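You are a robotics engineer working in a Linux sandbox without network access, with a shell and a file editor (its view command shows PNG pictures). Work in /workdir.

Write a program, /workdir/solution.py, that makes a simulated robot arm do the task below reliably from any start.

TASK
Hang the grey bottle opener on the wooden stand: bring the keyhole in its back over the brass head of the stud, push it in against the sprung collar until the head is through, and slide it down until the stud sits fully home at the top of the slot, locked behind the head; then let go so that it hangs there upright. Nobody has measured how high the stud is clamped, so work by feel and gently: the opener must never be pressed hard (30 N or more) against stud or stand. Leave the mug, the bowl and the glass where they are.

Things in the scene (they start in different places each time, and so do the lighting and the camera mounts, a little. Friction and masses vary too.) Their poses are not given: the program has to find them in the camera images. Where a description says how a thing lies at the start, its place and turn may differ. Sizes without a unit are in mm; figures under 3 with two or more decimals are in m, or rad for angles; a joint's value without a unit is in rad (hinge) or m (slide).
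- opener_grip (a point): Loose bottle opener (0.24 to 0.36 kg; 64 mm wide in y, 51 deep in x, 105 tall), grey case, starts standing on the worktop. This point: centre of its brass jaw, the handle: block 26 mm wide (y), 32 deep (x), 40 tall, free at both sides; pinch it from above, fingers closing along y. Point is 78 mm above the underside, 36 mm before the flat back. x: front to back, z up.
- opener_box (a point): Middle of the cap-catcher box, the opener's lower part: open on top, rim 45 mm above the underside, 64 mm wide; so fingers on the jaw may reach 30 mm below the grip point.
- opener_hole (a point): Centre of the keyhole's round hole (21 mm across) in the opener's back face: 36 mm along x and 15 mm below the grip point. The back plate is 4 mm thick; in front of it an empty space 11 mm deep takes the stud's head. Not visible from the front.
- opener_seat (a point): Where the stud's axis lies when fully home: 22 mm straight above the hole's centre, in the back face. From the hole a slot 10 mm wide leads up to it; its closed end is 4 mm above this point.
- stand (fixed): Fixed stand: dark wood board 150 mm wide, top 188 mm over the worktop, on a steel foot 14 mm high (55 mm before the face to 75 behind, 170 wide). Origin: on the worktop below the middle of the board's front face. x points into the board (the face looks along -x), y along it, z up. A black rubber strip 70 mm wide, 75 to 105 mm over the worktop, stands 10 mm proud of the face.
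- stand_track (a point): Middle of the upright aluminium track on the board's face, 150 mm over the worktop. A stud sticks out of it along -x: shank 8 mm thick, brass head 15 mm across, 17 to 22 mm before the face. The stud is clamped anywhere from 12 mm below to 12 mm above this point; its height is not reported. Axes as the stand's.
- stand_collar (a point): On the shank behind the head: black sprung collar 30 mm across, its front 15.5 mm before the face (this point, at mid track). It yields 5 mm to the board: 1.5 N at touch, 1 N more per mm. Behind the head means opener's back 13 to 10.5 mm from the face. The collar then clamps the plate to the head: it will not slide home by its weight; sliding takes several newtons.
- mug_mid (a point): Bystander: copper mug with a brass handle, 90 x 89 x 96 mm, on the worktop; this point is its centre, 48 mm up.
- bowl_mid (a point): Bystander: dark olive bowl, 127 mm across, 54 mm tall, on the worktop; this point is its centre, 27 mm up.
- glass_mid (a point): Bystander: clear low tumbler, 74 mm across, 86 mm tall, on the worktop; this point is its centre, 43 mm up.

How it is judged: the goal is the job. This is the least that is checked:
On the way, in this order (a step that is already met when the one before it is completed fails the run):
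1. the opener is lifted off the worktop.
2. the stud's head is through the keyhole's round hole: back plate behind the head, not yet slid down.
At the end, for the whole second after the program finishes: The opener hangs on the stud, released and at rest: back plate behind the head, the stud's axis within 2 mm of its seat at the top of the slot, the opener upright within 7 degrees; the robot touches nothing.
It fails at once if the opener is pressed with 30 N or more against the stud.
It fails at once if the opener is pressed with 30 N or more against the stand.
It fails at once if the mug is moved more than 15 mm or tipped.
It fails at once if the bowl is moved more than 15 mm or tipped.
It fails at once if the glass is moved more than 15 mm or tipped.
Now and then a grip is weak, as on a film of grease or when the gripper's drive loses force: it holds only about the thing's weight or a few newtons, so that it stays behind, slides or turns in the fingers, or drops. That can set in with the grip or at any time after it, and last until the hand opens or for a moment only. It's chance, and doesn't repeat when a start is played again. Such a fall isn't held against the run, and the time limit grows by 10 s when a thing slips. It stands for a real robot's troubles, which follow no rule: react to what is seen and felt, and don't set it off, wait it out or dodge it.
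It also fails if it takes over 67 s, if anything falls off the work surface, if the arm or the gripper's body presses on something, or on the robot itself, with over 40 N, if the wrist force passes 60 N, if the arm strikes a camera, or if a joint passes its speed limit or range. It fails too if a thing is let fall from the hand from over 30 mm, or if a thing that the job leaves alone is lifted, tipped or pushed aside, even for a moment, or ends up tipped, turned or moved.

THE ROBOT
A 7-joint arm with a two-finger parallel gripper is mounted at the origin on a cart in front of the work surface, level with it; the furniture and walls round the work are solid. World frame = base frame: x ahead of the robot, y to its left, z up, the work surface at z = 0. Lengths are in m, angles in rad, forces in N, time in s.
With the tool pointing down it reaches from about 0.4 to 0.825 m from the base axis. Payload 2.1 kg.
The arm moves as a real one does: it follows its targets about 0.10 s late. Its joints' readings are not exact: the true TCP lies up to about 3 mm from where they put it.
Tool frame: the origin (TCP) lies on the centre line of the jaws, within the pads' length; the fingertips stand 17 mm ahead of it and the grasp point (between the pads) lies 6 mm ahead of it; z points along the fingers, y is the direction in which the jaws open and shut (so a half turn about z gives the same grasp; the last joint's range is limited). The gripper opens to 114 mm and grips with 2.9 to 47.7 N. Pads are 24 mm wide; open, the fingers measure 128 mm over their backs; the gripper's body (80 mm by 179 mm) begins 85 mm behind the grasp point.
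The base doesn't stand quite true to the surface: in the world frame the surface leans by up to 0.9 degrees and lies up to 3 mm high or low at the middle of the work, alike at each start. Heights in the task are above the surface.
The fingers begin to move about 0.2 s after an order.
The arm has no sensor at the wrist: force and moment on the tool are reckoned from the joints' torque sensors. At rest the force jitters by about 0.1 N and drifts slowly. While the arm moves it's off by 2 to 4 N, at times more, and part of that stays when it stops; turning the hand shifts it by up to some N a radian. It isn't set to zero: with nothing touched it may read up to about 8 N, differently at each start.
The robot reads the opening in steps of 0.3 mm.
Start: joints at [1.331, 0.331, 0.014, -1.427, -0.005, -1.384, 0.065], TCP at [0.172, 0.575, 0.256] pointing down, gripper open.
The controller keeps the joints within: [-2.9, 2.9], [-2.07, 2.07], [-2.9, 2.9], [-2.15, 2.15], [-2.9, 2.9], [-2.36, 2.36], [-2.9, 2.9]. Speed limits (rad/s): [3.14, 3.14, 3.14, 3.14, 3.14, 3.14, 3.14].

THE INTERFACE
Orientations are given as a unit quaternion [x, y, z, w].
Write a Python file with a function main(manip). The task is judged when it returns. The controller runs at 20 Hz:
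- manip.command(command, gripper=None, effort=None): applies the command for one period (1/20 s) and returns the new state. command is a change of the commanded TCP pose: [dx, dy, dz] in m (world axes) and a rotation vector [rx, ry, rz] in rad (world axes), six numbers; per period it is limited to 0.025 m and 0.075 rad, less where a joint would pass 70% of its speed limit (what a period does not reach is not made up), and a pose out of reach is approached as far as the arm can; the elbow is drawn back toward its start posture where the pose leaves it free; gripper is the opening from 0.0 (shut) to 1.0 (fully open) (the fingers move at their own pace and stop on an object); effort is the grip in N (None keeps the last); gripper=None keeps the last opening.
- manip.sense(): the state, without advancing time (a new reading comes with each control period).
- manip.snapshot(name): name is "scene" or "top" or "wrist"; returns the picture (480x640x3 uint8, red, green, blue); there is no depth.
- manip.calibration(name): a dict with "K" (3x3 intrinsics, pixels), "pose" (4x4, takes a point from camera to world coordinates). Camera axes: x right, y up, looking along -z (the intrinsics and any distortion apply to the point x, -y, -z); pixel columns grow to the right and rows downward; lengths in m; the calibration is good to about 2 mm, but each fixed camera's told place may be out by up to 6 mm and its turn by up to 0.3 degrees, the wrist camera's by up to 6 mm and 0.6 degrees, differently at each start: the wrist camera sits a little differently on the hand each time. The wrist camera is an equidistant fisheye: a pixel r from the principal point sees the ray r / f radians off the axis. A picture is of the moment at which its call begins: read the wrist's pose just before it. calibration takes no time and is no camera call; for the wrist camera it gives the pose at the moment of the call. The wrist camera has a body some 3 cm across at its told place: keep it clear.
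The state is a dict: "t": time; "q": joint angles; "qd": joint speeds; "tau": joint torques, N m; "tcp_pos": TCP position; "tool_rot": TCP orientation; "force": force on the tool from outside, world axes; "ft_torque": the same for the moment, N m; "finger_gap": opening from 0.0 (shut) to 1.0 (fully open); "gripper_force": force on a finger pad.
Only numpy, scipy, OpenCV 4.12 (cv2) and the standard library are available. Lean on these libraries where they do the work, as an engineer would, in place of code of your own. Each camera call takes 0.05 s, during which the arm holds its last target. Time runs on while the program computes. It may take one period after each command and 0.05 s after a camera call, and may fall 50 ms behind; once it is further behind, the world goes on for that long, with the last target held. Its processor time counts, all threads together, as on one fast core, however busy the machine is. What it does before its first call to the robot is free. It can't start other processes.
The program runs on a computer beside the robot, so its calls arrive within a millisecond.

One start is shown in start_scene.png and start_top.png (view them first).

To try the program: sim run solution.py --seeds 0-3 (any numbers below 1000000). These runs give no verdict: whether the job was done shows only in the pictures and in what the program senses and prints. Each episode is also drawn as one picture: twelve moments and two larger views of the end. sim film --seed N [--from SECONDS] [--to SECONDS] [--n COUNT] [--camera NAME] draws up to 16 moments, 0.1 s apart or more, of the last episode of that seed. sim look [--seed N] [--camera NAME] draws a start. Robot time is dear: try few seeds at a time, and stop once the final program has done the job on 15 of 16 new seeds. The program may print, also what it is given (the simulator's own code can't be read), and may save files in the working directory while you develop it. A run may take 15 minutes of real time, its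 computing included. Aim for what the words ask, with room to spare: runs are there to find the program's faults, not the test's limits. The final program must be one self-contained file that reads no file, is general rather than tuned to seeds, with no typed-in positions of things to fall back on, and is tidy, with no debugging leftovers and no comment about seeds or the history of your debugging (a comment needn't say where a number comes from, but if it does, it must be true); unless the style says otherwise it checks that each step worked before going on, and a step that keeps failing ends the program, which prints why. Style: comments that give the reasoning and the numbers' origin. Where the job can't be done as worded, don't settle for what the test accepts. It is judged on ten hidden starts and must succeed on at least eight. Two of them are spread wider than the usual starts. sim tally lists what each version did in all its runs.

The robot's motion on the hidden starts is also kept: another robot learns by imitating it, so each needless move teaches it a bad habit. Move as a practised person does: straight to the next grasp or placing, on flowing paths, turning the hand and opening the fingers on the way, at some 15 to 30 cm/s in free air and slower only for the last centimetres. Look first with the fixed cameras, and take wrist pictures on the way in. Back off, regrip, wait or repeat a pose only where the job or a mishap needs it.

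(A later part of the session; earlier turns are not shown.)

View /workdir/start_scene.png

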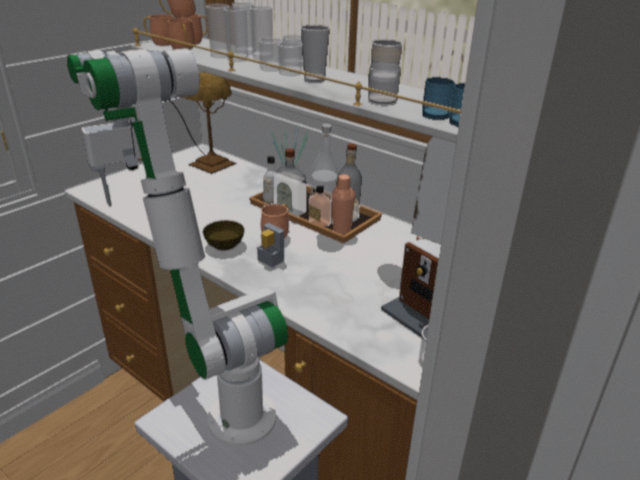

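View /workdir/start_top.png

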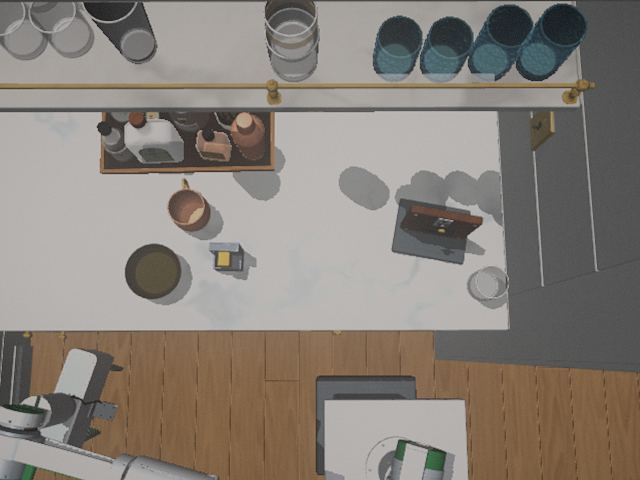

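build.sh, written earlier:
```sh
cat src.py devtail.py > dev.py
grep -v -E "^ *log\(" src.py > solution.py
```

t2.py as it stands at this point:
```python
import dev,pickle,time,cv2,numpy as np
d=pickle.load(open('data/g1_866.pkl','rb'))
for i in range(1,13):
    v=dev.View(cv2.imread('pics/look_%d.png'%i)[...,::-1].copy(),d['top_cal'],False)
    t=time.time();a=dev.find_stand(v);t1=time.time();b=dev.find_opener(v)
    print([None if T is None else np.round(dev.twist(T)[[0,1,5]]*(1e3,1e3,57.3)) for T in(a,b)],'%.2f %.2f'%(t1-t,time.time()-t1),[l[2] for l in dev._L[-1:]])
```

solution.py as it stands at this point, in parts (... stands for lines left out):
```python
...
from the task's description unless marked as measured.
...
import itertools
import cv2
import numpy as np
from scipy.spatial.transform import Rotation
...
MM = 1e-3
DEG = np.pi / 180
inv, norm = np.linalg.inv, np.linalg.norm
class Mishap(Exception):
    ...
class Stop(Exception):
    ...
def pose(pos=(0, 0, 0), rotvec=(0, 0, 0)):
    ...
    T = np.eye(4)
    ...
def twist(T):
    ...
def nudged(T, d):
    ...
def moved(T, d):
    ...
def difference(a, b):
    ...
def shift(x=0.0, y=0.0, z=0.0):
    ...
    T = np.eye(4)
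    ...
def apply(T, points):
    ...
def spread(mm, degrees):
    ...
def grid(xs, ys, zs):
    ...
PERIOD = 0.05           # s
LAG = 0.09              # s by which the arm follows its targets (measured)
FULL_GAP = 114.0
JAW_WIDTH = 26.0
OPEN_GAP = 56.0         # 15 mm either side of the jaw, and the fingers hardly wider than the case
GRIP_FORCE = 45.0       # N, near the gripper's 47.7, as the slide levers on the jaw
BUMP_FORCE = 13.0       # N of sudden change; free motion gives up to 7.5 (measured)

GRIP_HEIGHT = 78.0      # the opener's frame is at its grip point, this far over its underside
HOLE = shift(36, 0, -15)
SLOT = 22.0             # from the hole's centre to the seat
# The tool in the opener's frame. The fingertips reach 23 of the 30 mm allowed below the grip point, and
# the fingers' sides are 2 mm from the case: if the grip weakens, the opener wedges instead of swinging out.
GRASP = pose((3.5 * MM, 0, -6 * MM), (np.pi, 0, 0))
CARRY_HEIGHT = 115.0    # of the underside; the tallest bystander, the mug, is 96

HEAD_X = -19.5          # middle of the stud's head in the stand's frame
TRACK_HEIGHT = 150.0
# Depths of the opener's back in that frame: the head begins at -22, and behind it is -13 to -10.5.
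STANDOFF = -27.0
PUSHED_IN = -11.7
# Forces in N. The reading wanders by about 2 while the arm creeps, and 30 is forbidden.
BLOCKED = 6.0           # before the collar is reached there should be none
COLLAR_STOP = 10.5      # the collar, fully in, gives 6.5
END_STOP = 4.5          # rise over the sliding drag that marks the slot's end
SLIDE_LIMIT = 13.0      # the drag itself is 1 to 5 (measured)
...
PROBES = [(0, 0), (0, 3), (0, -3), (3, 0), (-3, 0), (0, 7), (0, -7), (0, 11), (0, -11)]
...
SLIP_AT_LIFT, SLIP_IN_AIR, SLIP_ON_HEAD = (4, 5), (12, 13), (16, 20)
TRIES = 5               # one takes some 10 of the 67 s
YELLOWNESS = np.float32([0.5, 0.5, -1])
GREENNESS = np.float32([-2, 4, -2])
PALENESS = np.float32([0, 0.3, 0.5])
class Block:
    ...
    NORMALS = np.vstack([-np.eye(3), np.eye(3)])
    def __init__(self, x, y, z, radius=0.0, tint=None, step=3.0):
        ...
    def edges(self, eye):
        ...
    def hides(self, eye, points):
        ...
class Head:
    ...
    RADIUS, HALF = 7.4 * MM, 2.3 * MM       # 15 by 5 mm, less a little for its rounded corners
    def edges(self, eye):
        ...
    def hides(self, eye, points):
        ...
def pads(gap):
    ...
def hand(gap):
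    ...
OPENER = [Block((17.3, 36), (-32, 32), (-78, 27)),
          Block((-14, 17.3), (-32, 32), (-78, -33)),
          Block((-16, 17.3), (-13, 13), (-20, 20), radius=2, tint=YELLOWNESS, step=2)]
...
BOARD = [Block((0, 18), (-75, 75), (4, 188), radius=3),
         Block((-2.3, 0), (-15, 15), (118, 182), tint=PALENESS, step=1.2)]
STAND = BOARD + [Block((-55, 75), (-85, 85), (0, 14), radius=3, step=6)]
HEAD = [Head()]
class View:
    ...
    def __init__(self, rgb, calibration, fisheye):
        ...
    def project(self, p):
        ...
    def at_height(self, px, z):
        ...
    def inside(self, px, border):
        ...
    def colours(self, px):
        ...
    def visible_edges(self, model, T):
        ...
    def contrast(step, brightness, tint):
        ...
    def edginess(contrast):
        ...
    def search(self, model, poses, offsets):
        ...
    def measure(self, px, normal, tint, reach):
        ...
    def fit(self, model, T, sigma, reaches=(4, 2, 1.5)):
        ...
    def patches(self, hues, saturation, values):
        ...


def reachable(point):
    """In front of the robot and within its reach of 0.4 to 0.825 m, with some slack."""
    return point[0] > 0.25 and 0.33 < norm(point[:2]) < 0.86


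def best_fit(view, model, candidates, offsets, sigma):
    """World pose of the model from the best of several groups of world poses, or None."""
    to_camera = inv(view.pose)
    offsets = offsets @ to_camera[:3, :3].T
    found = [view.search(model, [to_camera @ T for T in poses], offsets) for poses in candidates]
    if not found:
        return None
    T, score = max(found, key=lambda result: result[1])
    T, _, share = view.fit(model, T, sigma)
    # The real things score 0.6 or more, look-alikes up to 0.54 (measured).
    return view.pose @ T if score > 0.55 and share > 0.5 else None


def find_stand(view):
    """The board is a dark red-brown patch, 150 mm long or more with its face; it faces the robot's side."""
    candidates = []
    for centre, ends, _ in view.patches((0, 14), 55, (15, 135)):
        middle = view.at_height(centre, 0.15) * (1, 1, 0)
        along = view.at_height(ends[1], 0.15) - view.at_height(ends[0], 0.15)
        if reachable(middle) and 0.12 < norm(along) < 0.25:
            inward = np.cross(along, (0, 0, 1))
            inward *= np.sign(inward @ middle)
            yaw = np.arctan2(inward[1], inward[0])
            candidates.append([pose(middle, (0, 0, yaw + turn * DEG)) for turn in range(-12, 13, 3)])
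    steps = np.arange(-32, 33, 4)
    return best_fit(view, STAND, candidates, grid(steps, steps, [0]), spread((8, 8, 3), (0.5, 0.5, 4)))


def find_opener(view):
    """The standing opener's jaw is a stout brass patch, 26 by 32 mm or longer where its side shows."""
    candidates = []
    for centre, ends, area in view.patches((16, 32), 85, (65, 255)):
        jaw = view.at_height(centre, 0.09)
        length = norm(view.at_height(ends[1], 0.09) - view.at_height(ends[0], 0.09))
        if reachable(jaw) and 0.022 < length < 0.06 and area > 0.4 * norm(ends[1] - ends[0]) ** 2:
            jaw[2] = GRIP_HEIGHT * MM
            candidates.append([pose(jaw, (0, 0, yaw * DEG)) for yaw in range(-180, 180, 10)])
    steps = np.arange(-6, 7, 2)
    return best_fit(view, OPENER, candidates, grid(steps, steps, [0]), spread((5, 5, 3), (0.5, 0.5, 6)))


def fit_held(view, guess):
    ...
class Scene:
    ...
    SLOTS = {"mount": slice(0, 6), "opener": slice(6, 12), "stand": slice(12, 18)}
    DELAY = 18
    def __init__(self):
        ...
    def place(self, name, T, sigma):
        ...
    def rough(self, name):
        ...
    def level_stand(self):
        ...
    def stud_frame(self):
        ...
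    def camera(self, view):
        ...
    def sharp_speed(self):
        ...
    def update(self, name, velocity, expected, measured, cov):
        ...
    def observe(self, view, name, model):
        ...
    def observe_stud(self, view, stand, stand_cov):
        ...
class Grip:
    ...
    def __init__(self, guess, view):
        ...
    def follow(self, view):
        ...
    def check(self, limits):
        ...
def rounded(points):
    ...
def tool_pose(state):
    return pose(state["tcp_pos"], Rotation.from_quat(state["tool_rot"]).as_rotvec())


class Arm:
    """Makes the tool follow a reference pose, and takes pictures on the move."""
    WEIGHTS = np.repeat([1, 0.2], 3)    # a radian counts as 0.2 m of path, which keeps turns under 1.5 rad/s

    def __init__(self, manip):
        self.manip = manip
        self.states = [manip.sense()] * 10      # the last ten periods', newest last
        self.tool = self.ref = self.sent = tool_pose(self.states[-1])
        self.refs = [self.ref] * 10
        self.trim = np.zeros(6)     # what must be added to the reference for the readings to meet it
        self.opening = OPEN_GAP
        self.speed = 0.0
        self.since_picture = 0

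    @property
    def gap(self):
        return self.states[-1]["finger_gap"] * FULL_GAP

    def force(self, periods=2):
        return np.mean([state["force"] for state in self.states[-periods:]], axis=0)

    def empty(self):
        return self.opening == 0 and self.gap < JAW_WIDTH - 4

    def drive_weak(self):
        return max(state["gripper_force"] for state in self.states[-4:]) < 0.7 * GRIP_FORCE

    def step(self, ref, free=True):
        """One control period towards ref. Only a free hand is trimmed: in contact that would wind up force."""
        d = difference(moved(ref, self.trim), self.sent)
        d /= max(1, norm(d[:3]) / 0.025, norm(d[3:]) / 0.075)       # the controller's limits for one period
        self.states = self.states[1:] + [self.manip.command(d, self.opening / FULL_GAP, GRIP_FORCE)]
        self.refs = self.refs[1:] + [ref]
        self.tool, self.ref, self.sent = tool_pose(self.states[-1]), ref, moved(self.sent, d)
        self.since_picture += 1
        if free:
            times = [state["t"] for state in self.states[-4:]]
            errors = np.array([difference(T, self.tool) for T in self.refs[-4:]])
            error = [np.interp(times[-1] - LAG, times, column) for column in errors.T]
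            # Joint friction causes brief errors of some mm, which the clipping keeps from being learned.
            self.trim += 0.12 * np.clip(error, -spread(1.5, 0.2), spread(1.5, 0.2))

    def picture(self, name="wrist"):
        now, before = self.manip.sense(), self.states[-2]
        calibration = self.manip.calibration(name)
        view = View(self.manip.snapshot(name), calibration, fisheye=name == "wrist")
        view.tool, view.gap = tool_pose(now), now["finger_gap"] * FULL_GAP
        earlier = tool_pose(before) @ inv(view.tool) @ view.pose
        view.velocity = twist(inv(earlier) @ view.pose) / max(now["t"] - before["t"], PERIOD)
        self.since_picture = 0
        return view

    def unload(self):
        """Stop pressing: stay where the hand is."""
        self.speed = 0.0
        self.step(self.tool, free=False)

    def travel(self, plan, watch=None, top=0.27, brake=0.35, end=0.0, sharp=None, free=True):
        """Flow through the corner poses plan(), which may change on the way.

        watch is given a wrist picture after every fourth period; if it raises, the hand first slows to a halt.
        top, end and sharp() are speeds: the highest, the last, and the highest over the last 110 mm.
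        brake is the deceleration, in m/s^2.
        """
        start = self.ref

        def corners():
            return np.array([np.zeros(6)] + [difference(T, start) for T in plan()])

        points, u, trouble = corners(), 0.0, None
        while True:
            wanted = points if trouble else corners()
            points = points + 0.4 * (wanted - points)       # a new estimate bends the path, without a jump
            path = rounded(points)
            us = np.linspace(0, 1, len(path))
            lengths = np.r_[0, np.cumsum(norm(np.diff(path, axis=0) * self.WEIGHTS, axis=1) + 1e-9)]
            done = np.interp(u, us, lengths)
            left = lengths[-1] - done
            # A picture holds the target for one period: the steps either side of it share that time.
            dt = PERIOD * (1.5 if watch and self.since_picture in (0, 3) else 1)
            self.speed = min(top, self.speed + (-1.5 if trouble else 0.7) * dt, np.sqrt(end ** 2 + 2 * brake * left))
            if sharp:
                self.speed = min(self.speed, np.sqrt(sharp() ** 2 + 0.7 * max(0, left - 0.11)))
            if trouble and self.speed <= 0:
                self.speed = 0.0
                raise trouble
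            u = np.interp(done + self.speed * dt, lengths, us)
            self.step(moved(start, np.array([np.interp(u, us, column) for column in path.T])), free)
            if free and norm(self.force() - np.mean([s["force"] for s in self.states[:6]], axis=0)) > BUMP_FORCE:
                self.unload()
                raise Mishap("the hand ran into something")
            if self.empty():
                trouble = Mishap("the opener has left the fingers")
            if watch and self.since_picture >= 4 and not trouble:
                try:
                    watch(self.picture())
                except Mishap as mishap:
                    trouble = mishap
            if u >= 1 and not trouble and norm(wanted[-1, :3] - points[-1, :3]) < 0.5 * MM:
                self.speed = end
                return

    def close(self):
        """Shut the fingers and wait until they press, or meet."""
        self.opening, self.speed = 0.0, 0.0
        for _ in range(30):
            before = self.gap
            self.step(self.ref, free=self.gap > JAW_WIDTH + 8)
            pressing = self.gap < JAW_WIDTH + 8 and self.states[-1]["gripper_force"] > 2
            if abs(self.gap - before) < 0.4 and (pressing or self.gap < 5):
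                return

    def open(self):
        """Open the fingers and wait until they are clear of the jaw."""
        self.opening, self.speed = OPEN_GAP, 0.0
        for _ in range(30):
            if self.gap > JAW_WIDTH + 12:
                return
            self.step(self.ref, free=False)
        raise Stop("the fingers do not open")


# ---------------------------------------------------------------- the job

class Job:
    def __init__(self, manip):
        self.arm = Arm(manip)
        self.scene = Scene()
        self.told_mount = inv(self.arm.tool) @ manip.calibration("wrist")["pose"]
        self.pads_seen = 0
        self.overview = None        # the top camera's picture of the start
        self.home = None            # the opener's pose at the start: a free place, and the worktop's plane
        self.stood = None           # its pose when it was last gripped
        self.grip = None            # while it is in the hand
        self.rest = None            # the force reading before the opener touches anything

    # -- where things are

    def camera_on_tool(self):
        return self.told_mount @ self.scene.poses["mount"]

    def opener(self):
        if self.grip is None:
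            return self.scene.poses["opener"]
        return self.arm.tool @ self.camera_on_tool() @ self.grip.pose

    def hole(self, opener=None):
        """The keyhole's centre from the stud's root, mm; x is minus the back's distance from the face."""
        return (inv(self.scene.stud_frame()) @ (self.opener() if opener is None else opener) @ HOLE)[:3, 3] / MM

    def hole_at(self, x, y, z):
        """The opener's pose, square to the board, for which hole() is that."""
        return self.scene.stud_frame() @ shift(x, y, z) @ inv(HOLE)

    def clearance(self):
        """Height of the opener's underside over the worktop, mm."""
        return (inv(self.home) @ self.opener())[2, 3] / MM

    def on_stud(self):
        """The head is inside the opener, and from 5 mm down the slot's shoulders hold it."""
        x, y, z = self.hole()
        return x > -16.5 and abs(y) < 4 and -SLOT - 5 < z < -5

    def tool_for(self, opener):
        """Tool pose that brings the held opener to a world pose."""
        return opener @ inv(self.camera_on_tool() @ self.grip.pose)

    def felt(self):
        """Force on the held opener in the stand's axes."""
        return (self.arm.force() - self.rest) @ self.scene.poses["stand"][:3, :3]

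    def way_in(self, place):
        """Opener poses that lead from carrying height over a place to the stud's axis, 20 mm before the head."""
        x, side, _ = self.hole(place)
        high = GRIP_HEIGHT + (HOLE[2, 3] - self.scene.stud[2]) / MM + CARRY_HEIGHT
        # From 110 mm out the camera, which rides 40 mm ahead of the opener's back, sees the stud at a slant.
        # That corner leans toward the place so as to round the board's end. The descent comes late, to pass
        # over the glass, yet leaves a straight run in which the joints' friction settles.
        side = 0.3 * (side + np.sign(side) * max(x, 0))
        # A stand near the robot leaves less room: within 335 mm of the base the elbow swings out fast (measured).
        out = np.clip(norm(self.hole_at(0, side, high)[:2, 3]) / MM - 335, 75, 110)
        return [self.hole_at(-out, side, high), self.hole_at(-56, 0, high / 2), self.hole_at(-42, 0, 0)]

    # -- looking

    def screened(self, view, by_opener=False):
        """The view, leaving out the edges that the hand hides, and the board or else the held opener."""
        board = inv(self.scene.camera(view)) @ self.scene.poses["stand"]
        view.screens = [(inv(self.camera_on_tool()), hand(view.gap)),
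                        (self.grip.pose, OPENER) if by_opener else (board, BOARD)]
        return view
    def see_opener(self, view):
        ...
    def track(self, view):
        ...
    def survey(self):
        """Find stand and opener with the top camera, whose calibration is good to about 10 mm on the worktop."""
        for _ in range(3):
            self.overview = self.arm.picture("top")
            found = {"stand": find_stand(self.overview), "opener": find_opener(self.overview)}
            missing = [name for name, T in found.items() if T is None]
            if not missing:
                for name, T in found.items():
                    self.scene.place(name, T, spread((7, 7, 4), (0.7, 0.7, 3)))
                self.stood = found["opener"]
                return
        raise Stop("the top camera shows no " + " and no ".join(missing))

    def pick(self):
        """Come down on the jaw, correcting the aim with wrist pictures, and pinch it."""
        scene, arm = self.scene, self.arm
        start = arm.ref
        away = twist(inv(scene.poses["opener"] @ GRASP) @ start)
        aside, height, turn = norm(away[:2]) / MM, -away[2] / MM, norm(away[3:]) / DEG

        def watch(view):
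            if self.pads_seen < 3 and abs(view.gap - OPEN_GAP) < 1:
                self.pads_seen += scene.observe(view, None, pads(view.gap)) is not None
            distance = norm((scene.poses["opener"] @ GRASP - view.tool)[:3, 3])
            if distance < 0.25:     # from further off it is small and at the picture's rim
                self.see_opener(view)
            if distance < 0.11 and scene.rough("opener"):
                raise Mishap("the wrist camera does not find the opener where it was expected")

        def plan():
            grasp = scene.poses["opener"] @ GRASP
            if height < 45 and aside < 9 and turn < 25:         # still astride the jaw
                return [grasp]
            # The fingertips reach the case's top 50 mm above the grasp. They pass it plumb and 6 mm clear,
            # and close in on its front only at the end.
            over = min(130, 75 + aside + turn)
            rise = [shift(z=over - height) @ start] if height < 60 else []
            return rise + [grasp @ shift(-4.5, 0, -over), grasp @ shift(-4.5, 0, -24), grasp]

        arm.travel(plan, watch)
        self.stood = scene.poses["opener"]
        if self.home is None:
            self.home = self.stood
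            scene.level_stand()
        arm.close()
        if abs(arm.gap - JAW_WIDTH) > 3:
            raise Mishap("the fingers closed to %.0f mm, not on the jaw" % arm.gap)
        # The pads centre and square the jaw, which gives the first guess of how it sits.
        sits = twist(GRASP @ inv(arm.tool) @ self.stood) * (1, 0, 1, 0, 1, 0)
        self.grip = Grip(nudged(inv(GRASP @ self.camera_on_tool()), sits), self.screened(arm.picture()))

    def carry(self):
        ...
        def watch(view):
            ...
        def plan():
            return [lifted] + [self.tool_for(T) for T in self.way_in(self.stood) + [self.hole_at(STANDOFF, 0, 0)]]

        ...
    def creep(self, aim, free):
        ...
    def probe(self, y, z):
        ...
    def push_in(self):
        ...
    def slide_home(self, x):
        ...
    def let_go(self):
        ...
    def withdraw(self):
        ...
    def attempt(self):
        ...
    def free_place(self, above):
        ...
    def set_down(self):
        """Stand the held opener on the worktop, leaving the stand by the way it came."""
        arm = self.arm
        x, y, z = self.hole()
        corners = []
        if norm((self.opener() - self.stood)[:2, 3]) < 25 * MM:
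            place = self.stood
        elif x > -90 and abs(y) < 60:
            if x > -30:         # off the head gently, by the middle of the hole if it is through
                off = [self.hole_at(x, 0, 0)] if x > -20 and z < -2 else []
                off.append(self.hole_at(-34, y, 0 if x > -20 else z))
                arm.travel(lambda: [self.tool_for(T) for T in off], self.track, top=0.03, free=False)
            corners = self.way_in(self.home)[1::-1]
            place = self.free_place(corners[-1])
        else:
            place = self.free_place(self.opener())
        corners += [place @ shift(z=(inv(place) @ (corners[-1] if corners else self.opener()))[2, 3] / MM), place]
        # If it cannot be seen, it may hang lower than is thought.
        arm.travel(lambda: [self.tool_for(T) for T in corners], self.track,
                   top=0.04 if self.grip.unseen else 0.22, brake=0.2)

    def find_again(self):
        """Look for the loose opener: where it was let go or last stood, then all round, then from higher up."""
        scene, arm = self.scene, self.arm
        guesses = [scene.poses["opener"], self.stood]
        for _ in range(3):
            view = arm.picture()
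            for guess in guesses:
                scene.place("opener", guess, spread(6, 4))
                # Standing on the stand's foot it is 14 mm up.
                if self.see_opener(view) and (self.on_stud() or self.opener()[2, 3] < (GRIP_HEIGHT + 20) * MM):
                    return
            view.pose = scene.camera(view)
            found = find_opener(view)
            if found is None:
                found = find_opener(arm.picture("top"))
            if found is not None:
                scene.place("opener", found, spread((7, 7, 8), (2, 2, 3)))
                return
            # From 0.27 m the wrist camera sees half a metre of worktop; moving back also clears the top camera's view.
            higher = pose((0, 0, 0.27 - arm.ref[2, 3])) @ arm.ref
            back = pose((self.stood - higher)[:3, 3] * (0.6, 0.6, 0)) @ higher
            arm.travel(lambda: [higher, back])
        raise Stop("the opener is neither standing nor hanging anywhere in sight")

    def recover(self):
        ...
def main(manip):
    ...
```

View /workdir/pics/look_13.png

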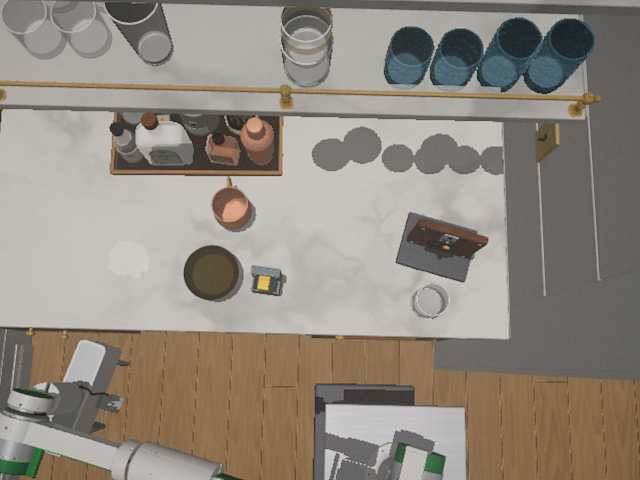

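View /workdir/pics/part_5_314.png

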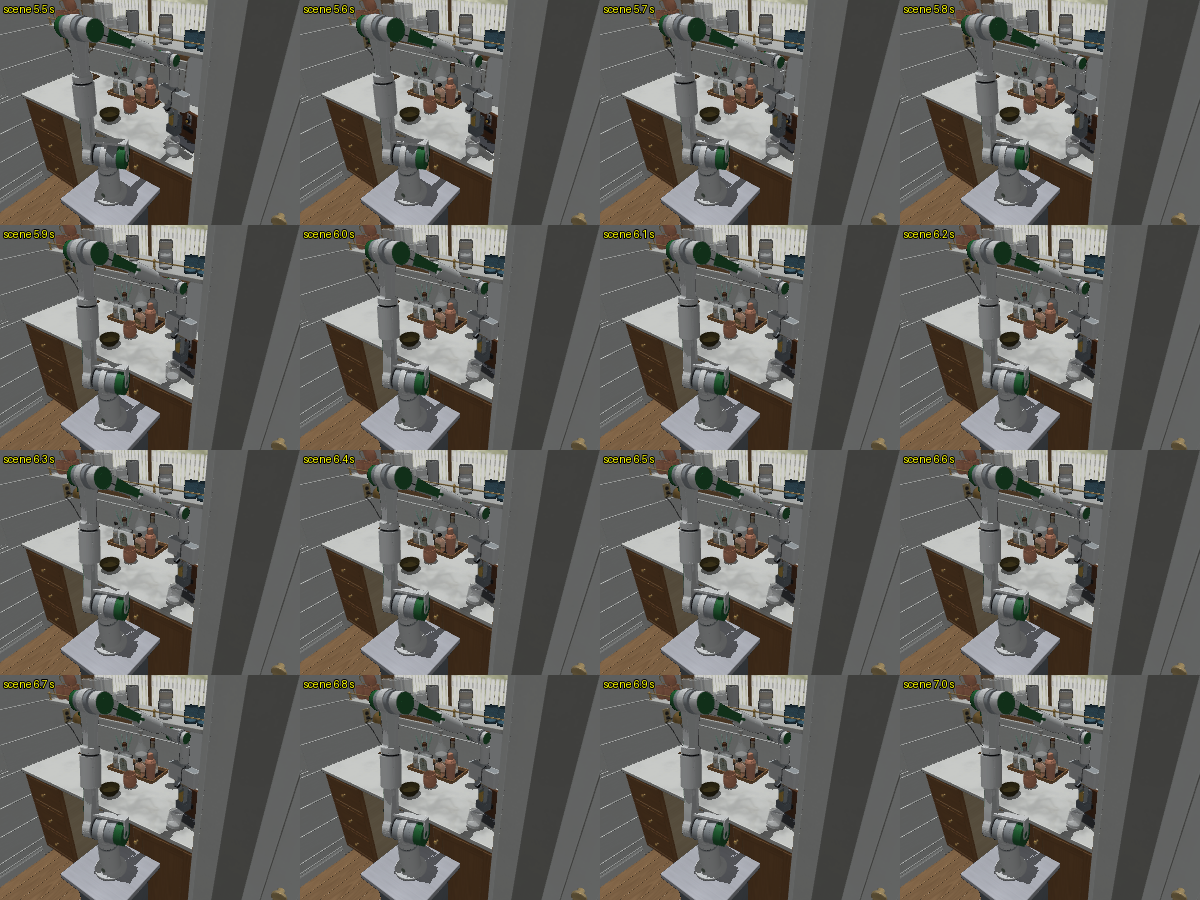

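```bash
cd /workdir && mkdir -p looks && cp pics/look_13.png looks/314.png && for s in $(seq 400 449) 203 308; do p=$(sim look --seed $s --camera top | sed 's/picture: //'); cp $p looks/$s.png; done; ls looks | wc -l
cat > t10.py <<'E'
import dev,pickle,glob,cv2,numpy as np
from dev import *
d=pickle.load(open('data/g1_866.pkl','rb'))
tiles=[]
for f in sorted(glob.glob('looks/*.png')):
    im=cv2.imread(f); v=View(im[...,::-1].copy(),d['top_cal'],False)
    S=find_stand(v);O=find_opener(v)
    if S is None or O is None: print(f,'MISSING',S is None,O is None)
    if S is None: continue
    xs,ys=np.meshgrid(np.arange(-170,171,1.5),np.arange(60,-221,-1.5))
    P=np.stack([ys,-xs,0*xs+86],-1)*MM
    px=v.project(apply(inv(v.pose)@S,P)).astype(np.float32)
    t=cv2.remap(im,px,None,cv2.INTER_CUBIC)
    for x in(-63,-77,-92): cv2.line(t,(92,int((60-x)/1.5)),(135,int((60-x)/1.5)),(0,0,255),1)
    cv2.putText(t,f[6:9]+' %d'%(S[0,3]*1e3),(2,12),0,.45,(255,0,0),1); tiles.append(t)
while len(tiles)%8: tiles.append(tiles[0]*0)
cv2.imwrite('m.png',np.vstack([np.hstack(tiles[i:i+8]) for i in range(0,len(tiles),8)]))
E
python3 t10.py
```

```text
53
looks/434.png MISSING True False
```

View /workdir/m.png

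View /workdir/looks/434.png

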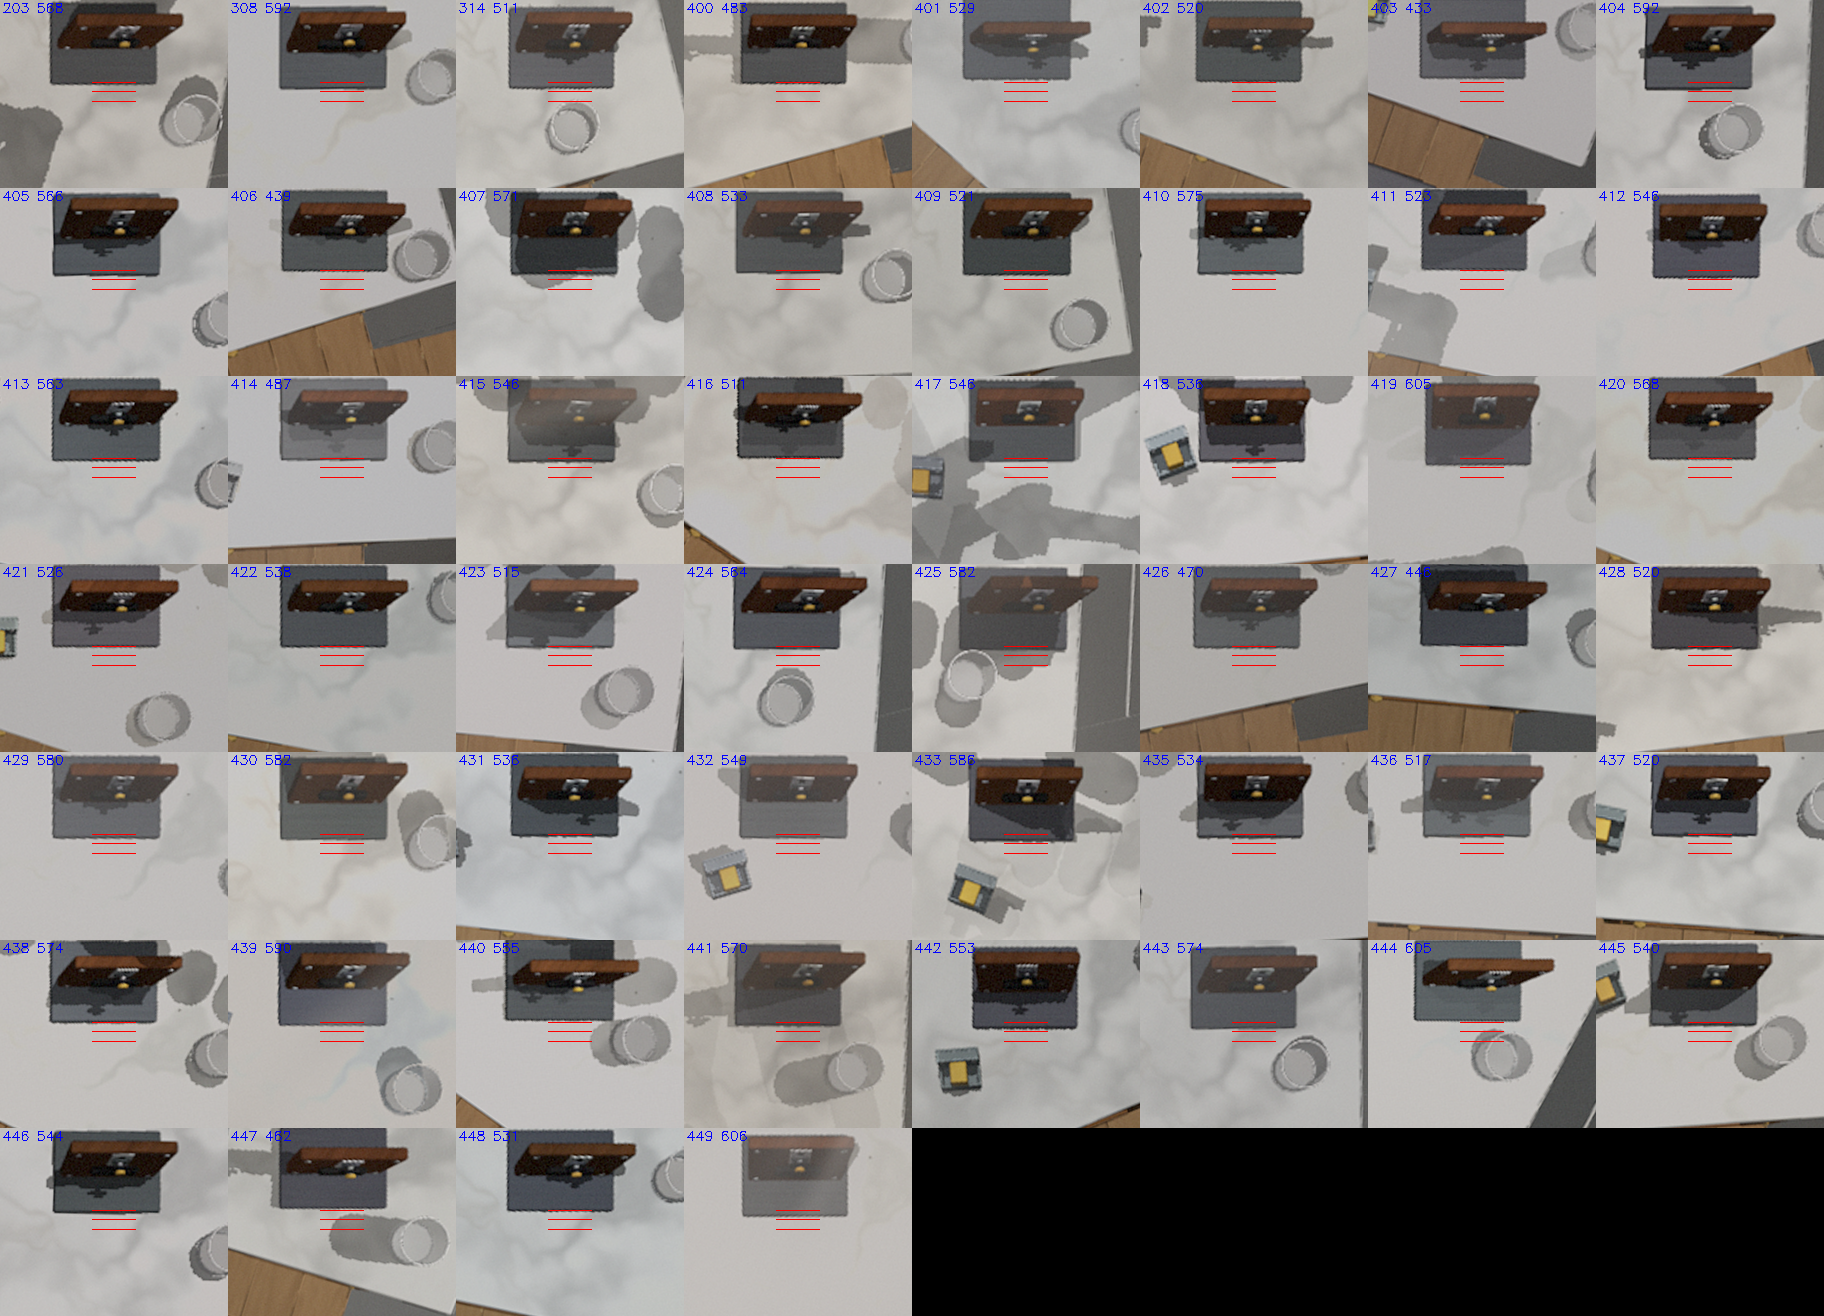

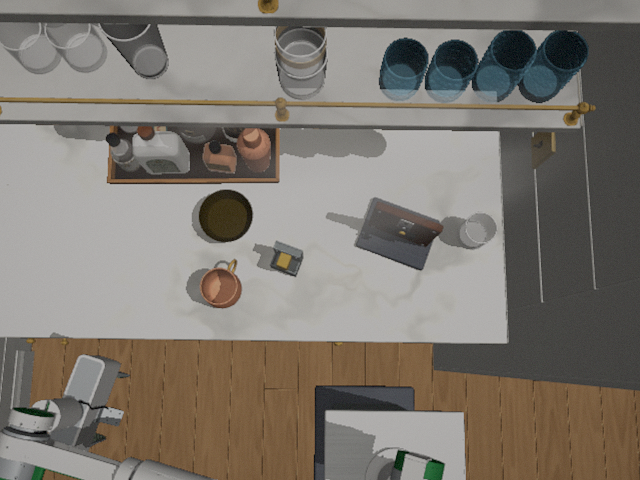

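```bash
cd /workdir && cat > t11.py <<'E'
import dev,pickle,glob,cv2,numpy as np
from dev import *
d=pickle.load(open('data/g1_866.pkl','rb'))
im=cv2.imread('looks/434.png'); v=View(im[...,::-1].copy(),d['top_cal'],False)
hsv=cv2.cvtColor(v.rgb.astype(np.uint8),cv2.COLOR_RGB2HSV)
T=[im]+[cv2.cvtColor(cv2.inRange(hsv,(0,s,15),(14,255,135)),cv2.COLOR_GRAY2BGR) for s in (55,35,20)]
cv2.imwrite('m.png',cv2.resize(np.hstack([t[185:280,345:455] for t in T]),None,fx=4,fy=4,interpolation=0))
find_stand(v);print([l[2] for l in dev._L])
for f in sorted(glob.glob('looks/*.png')):
    v=View(cv2.imread(f)[...,::-1].copy(),d['top_cal'],False); dev._L.clear(); find_stand(v); find_opener(v); print(f[6:9],[(l[2][0],round(l[2][1],2)) for l in dev._L])
E
python3 t11.py
```

View /workdir/m.png

```text
[]
203 [([0.34, 0.8], np.float64(0.99)), ([0.49, 0.68], np.float64(0.85))]
308 [([0.82], np.float64(0.89)), ([0.3, 0.77, 0.52, 0.53, 0.33], np.float64(0.89))]
314 [([0.33, 0.75], np.float64(0.78)), ([0.71, 0.31], np.float64(0.69))]
400 [([0.8], np.float64(0.98)), ([0.71, 0.36], np.float64(0.83))]
401 [([0.67, 0.34], np.float64(0.95)), ([0.2, 0.19, 0.18, 0.18, 0.22, 0.63], np.float64(0.82))]
402 [([0.67], np.float64(0.96)), ([0.15, 0.28, 0.26, 0.67, 0.32], np.float64(0.63))]
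403 [([0.7], np.float64(0.95)), ([0.68, 0.41], np.float64(0.89))]
404 [([0.77], np.float64(0.84)), ([0.15, 0.22, 0.2, 0.26, 0.25, 0.35, 0.72, 0.33], np.float64(0.88))]
405 [([0.8], np.float64(0.89)), ([0.45, 0.76], np.float64(0.89))]
406 [([0.8], np.float64(0.96)), ([0.72], np.float64(0.88))]
407 [([0.35, 0.81], np.float64(1.0)), ([0.79, 0.33], np.float64(0.81))]
408 [([0.74], np.float64(0.96)), ([0.25, 0.22, 0.2, 0.26, 0.29, 0.68], np.float64(0.82))]
409 [([0.37, 0.82], np.float64(0.99)), ([0.75], np.float64(0.86))]
410 [([0.32, 0.8], np.float64(0.94)), ([0.26, 0.25, 0.76], np.float64(0.78))]
411 [([0.79], np.float64(0.88)), ([0.66], np.float64(0.81))]
412 [([0.74], np.float64(0.88)), ([0.34, 0.72], np.float64(0.68))]
413 [([0.8], np.float64(0.91)), ([0.74], np.float64(0.83))]
414 [([0.75, 0.43, 0.42], np.float64(1.0)), ([0.31, 0.67, 0.35], np.float64(0.91))]
415 [([0.34, 0.64, 0.45, 0.4], np.float64(0.95)), ([0.34, 0.29, 0.2, 0.22, 0.25, 0.68], np.float64(0.83))]
416 [([0.75], np.float64(0.95)), ([0.78, 0.34], np.float64(0.71))]
417 [([0.74], np.float64(0.93)), ([0.67, 0.27], np.float64(0.81))]
418 [([0.33, 0.82], np.float64(0.97)), ([0.74, 0.36], np.float64(0.93))]
419 [([0.33, 0.75], np.float64(0.9)), ([0.6], np.float64(0.72))]
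420 [([0.8], np.float64(0.94)), ([0.73, 0.36], np.float64(0.69))]
421 [([0.81], np.float64(0.99)), ([0.26, 0.72], np.float64(0.82))]
422 [([0.8], np.float64(0.99)), ([0.73], np.float64(0.78))]
423 [([0.73, 0.57], np.float64(0.99)), ([0.67], np.float64(0.9))]
424 [([0.35, 0.8], np.float64(0.99)), ([0.18, 0.4, 0.26, 0.69], np.float64(0.7))]
425 [([0.72], np.float64(0.98)), ([0.2, 0.16, 0.2, 0.21, 0.27, 0.27, 0.66], np.float64(0.77))]
426 [([0.3, 0.73], np.float64(0.98)), ([0.32, 0.69], np.float64(0.8))]
427 [([0.83], np.float64(0.97)), ([0.71, 0.35, 0.34], np.float64(0.8))]
428 [([0.81], np.float64(0.99)), ([0.15, 0.17, 0.2, 0.22, 0.21, 0.72], np.float64(0.74))]
429 [([0.74], np.float64(0.99)), ([0.67], np.float64(0.74))]
430 [([0.75], np.float64(0.84)), ([0.29, 0.41, 0.26, 0.7, 0.34], np.float64(0.92))]
431 [([0.81], np.float64(0.98)), ([0.71, 0.36], np.float64(0.83))]
432 [([0.71, 0.59], np.float64(0.97)), ([0.59], np.float64(0.66))]
433 [([0.76], np.float64(0.84)), ([0.73], np.float64(0.69))]
434 [([0.73], np.float64(0.79))]
435 [([0.36, 0.8], np.float64(0.95)), ([0.23, 0.31, 0.27, 0.3, 0.73, 0.32, 0.34], np.float64(0.69))]
436 [([0.34, 0.75], np.float64(0.98)), ([0.16, 0.38, 0.66], np.float64(0.78))]
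437 [([0.35, 0.81], np.float64(0.98)), ([0.78], np.float64(0.81))]
438 [([0.82], np.float64(0.98)), ([0.29, 0.21, 0.25, 0.76, 0.37], np.float64(0.8))]
439 [([0.78], np.float64(0.99)), ([0.7, 0.36], np.float64(0.79))]
440 [([0.82], np.float64(0.98)), ([0.75, 0.36], np.float64(0.77))]
441 [([0.71], np.float64(0.99)), ([0.7, 0.3], np.float64(0.87))]
442 [([0.35, 0.8], np.float64(0.91)), ([0.23, 0.75], np.float64(0.87))]
443 [([0.66, 0.6], np.float64(0.77)), ([0.13, 0.28, 0.22, 0.32, 0.64, 0.32], np.float64(0.59))]
444 [([0.76], np.float64(0.95)), ([0.2, 0.17, 0.17, 0.3, 0.26, 0.23, 0.35, 0.72, 0.35], np.float64(0.79))]
445 [([0.3, 0.8], np.float64(0.99)), ([0.21, 0.26, 0.39, 0.73, 0.34], np.float64(0.73))]
446 [([0.82], np.float64(0.99)), ([0.24, 0.75], np.float64(0.85))]
447 [([0.78], np.float64(0.97)), ([0.74], np.float64(0.91))]
448 [([0.79], np.float64(0.93)), ([0.75, 0.36], np.float64(0.8))]
449 [([0.34, 0.69], np.float64(0.98)), ([0.59], np.float64(0.61))]
```

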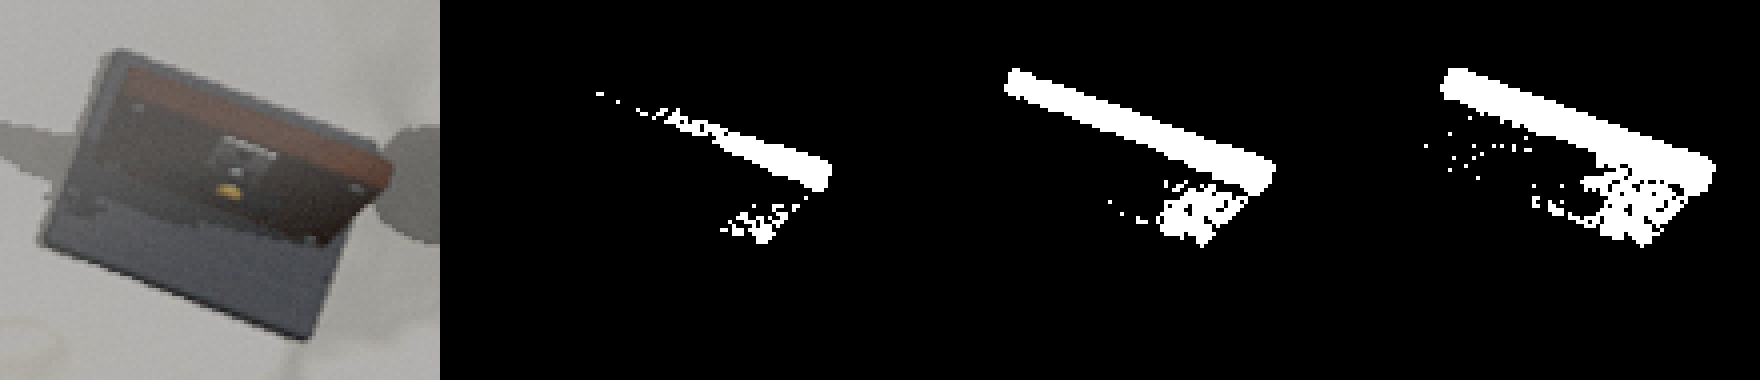

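```bash
cd /workdir && python3 - <<'E'
s=open('src.py').read()
def rep(a,b,n=1):
    global s
    assert s.count(a)==n,(a,s.count(a))
    s=s.replace(a,b)
rep("def best_fit(view, model, candidates, offsets, sigma):","def best_fit(view, model, candidates, offsets, sigma, vivid):")
rep("""    # The real things score 0.6 or more, look-alikes up to 0.54 (measured).
    return view.pose @ T if score > 0.55 and share > 0.5 else None""","""    # The real things score 0.59 or more, other things up to 0.54 (measured).
    return view.pose @ T if score > 0.45 + 0.1 * vivid and share > 0.5 else None""")
rep('''def find_stand(view):
    """The board is a dark red-brown patch, 150 mm long or more with its face; it faces the robot's side."""''',
'''def find_stand(view, vivid=1.0):
    """The board is a dark red-brown patch, 150 mm long or more with its face; it faces the robot's side.

    vivid under 1 accepts paler colours and fainter edges, as under glare.
    """''')
rep("view.patches((0, 14), 55, (15, 135))","view.patches((0, 14), 55 * vivid, (15, 215 - 80 * vivid))")
rep("spread((8, 8, 3), (0.5, 0.5, 4)))","spread((8, 8, 3), (0.5, 0.5, 4)), vivid)")
rep("def find_opener(view):","def find_opener(view, vivid=1.0):")
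rep("view.patches((16, 32), 85, (65, 255))","view.patches((16, 32), 85 * vivid, (65 * vivid, 255))")
rep("spread((5, 5, 3), (0.5, 0.5, 6)))","spread((5, 5, 3), (0.5, 0.5, 6)), vivid)")
a=s.index("        for _ in range(3):\n            self.overview"); b=s.index("    def pick(self)")
s=s[:a]+'''        self.overview = self.arm.picture("top")
        for name, find in (("stand", find_stand), ("opener", find_opener)):
            for vivid in (1.0, 0.7, 0.45):
                found = find(self.overview, vivid)
                if found is not None:
                    break
            else:
                raise Stop("the top camera shows no " + name)
            log('survey', name, twist(found))
            self.scene.place(name, found, spread((7, 7, 4), (0.7, 0.7, 3)))
        self.stood = self.scene.poses["opener"]

'''+s[b:]
# approach
rep("""CARRY_HEIGHT = 115.0    # of the underside; the tallest bystander, the mug, is 96
""","""CARRY_HEIGHT = 115.0    # of the underside; the tallest bystander, the mug, is 96
LAST_HEIGHT = 102.0     # kept until the opener is over the stand's foot: the glass, 86 tall, may be just before it
""")
rep("STANDOFF = -27.0","STANDOFF = -26.0")
a=s.index("    def way_in(self"); b=s.index("    # -- looking")
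s=s[:a]+'''    def way_in(self, place):
        """Opener poses that lead from carrying height over a place to just before the stud's head."""
        x, side, _ = self.hole(place)
        underside = (self.scene.stud[2] - HOLE[2, 3]) / MM - GRIP_HEIGHT        # with the hole on the stud's axis
        high, low = CARRY_HEIGHT - underside, max(0, LAST_HEIGHT - underside)
        # From 110 mm out the camera, which rides 40 mm ahead of the opener's back, sees the stud at a slant.
        # That corner leans toward the place so as to round the board's end.
        side = 0.3 * (side + np.sign(side) * max(x, 0))
        # A stand near the robot leaves less room: within 335 mm of the base the elbow swings out fast (measured).
        out = np.clip(norm(self.hole_at(0, side, high)[:2, 3]) / MM - 335, 75, 110)
        # The last of the descent is made 4 mm before the head, where the opener's front is 76 mm from the face.
        return [self.hole_at(-out, side, high), self.hole_at(-54, 0, (high + low) / 2),
                self.hole_at(STANDOFF - 1, 0, low), self.hole_at(STANDOFF, 0, 0)]

'''+s[b:]
rep("for T in self.way_in(self.stood) + [self.hole_at(STANDOFF, 0, 0)]]","for T in self.way_in(self.stood)]")
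rep("""                off.append(self.hole_at(-34, y, 0 if x > -20 else z))""","""                off.append(self.hole_at(STANDOFF - 1, y, 0 if x > -20 else z))""")
rep("""            if x > -30:         # off""","""            if x > STANDOFF:    # off""")
rep("corners = self.way_in(self.home)[1::-1]","corners = self.way_in(self.home)[2 if x > -45 else 1::-1]")
open('src.py','w').write(s)
E
sh build.sh; awk 'length>120' solution.py
cat > t11.py <<'E'
import dev,pickle,glob,cv2,time,numpy as np
from dev import *
d=pickle.load(open('data/g1_866.pkl','rb'))
for f in sorted(glob.glob('looks/*.png')):
    v=View(cv2.imread(f)[...,::-1].copy(),d['top_cal'],False); row=[]
    for find in (find_stand,find_opener):
        R=[];
        for k in (1,.7,.45):
            t=time.time();R.append(find(v,k));t=time.time()-t
        ref=next(T for T in R if T is not None)
        row+=['--' if T is None else '%.0f/%.0f'%(norm(difference(T,ref)[:3])*1e3,norm(difference(T,ref)[3:])/DEG) for T in R]+['%.2fs |'%t]
    print(f[6:9],*row)
E
python3 t11.py
```

```text
203 0/0 0/0 0/0 0.17s | 0/0 0/0 0/0 0.30s |
308 0/0 0/0 0/0 0.11s | 0/0 0/0 0/0 0.58s |
314 0/0 0/0 0/0 0.16s | 0/0 0/0 0/0 0.18s |
400 0/0 0/0 0/0 0.11s | 0/0 0/0 0/0 0.28s |
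401 0/0 0/0 0/0 0.15s | 0/0 1/1 0/0 0.82s |
402 0/0 0/0 0/0 0.09s | 0/0 0/0 0/0 0.70s |
403 0/0 0/0 0/0 0.08s | 0/0 0/0 0/0 0.50s |
404 0/0 0/0 0/0 0.12s | 0/0 0/0 0/0 0.81s |
405 0/0 0/0 0/1 0.10s | 0/0 0/0 0/0 0.17s |
406 0/0 0/0 0/0 0.25s | 0/0 0/0 0/0 0.32s |
407 0/0 0/0 0/0 0.13s | 0/0 0/0 0/0 0.25s |
408 0/0 0/0 0/0 0.10s | 0/0 0/0 0/0 0.80s |
409 0/0 0/0 0/0 0.15s | 0/0 0/0 0/0 0.28s |
410 0/0 0/0 0/0 0.16s | 0/0 0/0 0/0 0.84s |
411 0/0 0/0 0/0 0.20s | 0/0 0/0 0/0 0.42s |
412 0/0 0/0 0/0 0.17s | 0/0 0/0 0/0 0.46s |
413 0/0 0/0 0/0 0.25s | 0/0 0/0 0/0 0.30s |
414 0/0 0/0 0/0 0.18s | 0/0 0/0 0/0 0.35s |
415 0/0 0/0 0/0 0.11s | 0/0 0/0 0/0 0.88s |
416 0/0 0/0 0/0 0.18s | 0/0 0/0 0/0 0.32s |
417 0/0 0/0 0/0 0.10s | 0/0 0/0 0/0 0.25s |
418 0/0 0/0 0/0 0.16s | 0/0 0/0 0/0 0.16s |
419 0/0 0/0 0/0 0.16s | 0/0 0/0 0/0 0.44s |
420 0/0 0/0 0/0 0.10s | 0/0 0/0 0/0 0.41s |
421 0/0 0/0 0/0 0.14s | 0/0 0/0 0/0 0.45s |
422 0/0 0/0 0/0 0.10s | 0/0 0/0 0/0 0.16s |
423 0/0 0/0 0/0 0.09s | 0/0 0/0 0/0 0.16s |
424 0/0 0/0 0/0 0.17s | 0/0 0/0 0/0 0.55s |
425 0/0 0/0 0/0 0.10s | 0/0 0/0 0/0 0.91s |
426 0/0 0/0 0/0 0.24s | 0/0 0/0 0/0 0.70s |
427 0/0 0/0 0/0 0.15s | 0/0 0/0 0/0 0.16s |
428 0/0 0/0 0/0 0.09s | 0/0 0/0 0/0 0.71s |
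429 0/0 0/0 0/0 0.12s | 0/0 0/0 0/0 0.33s |
430 0/0 0/0 0/0 0.09s | 0/0 0/0 0/0 0.70s |
431 0/0 0/0 0/0 0.09s | 0/0 0/0 0/0 0.25s |
432 0/0 0/0 0/0 0.10s | 0/0 0/0 0/0 0.16s |
433 0/0 0/0 0/0 0.09s | 0/0 0/0 0/0 0.26s |
434 -- 0/0 0/0 0.11s | 0/0 0/0 0/0 0.28s |
435 0/0 0/0 0/0 0.27s | 0/0 0/0 0/0 0.87s |
436 0/0 0/0 0/0 0.11s | 0/0 0/0 0/0 0.50s |
437 0/0 0/0 0/0 0.16s | 0/0 0/0 0/0 0.13s |
438 0/0 0/0 0/0 0.09s | 0/0 0/0 0/0 0.85s |
439 0/0 0/0 0/0 0.10s | 0/0 0/0 0/0 0.29s |
440 0/0 0/0 0/0 0.09s | 0/0 0/0 0/0 0.42s |
441 0/0 0/0 0/0 0.17s | 0/0 0/0 0/0 0.50s |
442 0/0 0/0 0/0 0.24s | 0/0 0/0 0/0 0.58s |
443 0/0 3/2 3/2 0.16s | 0/0 0/0 0/0 0.73s |
444 0/0 0/0 0/0 0.11s | 0/0 0/0 0/0 1.16s |
445 0/0 0/0 0/0 0.17s | 0/0 0/0 0/0 0.54s |
446 0/0 0/0 0/0 0.09s | 0/0 0/0 0/0 0.39s |
447 0/0 0/0 0/0 0.10s | 0/0 0/0 0/0 0.16s |
448 0/0 0/0 0/0 0.10s | 0/0 0/0 0/0 0.40s |
449 0/0 0/0 0/0 0.20s | 0/0 0/0 0/0 0.35s |
```

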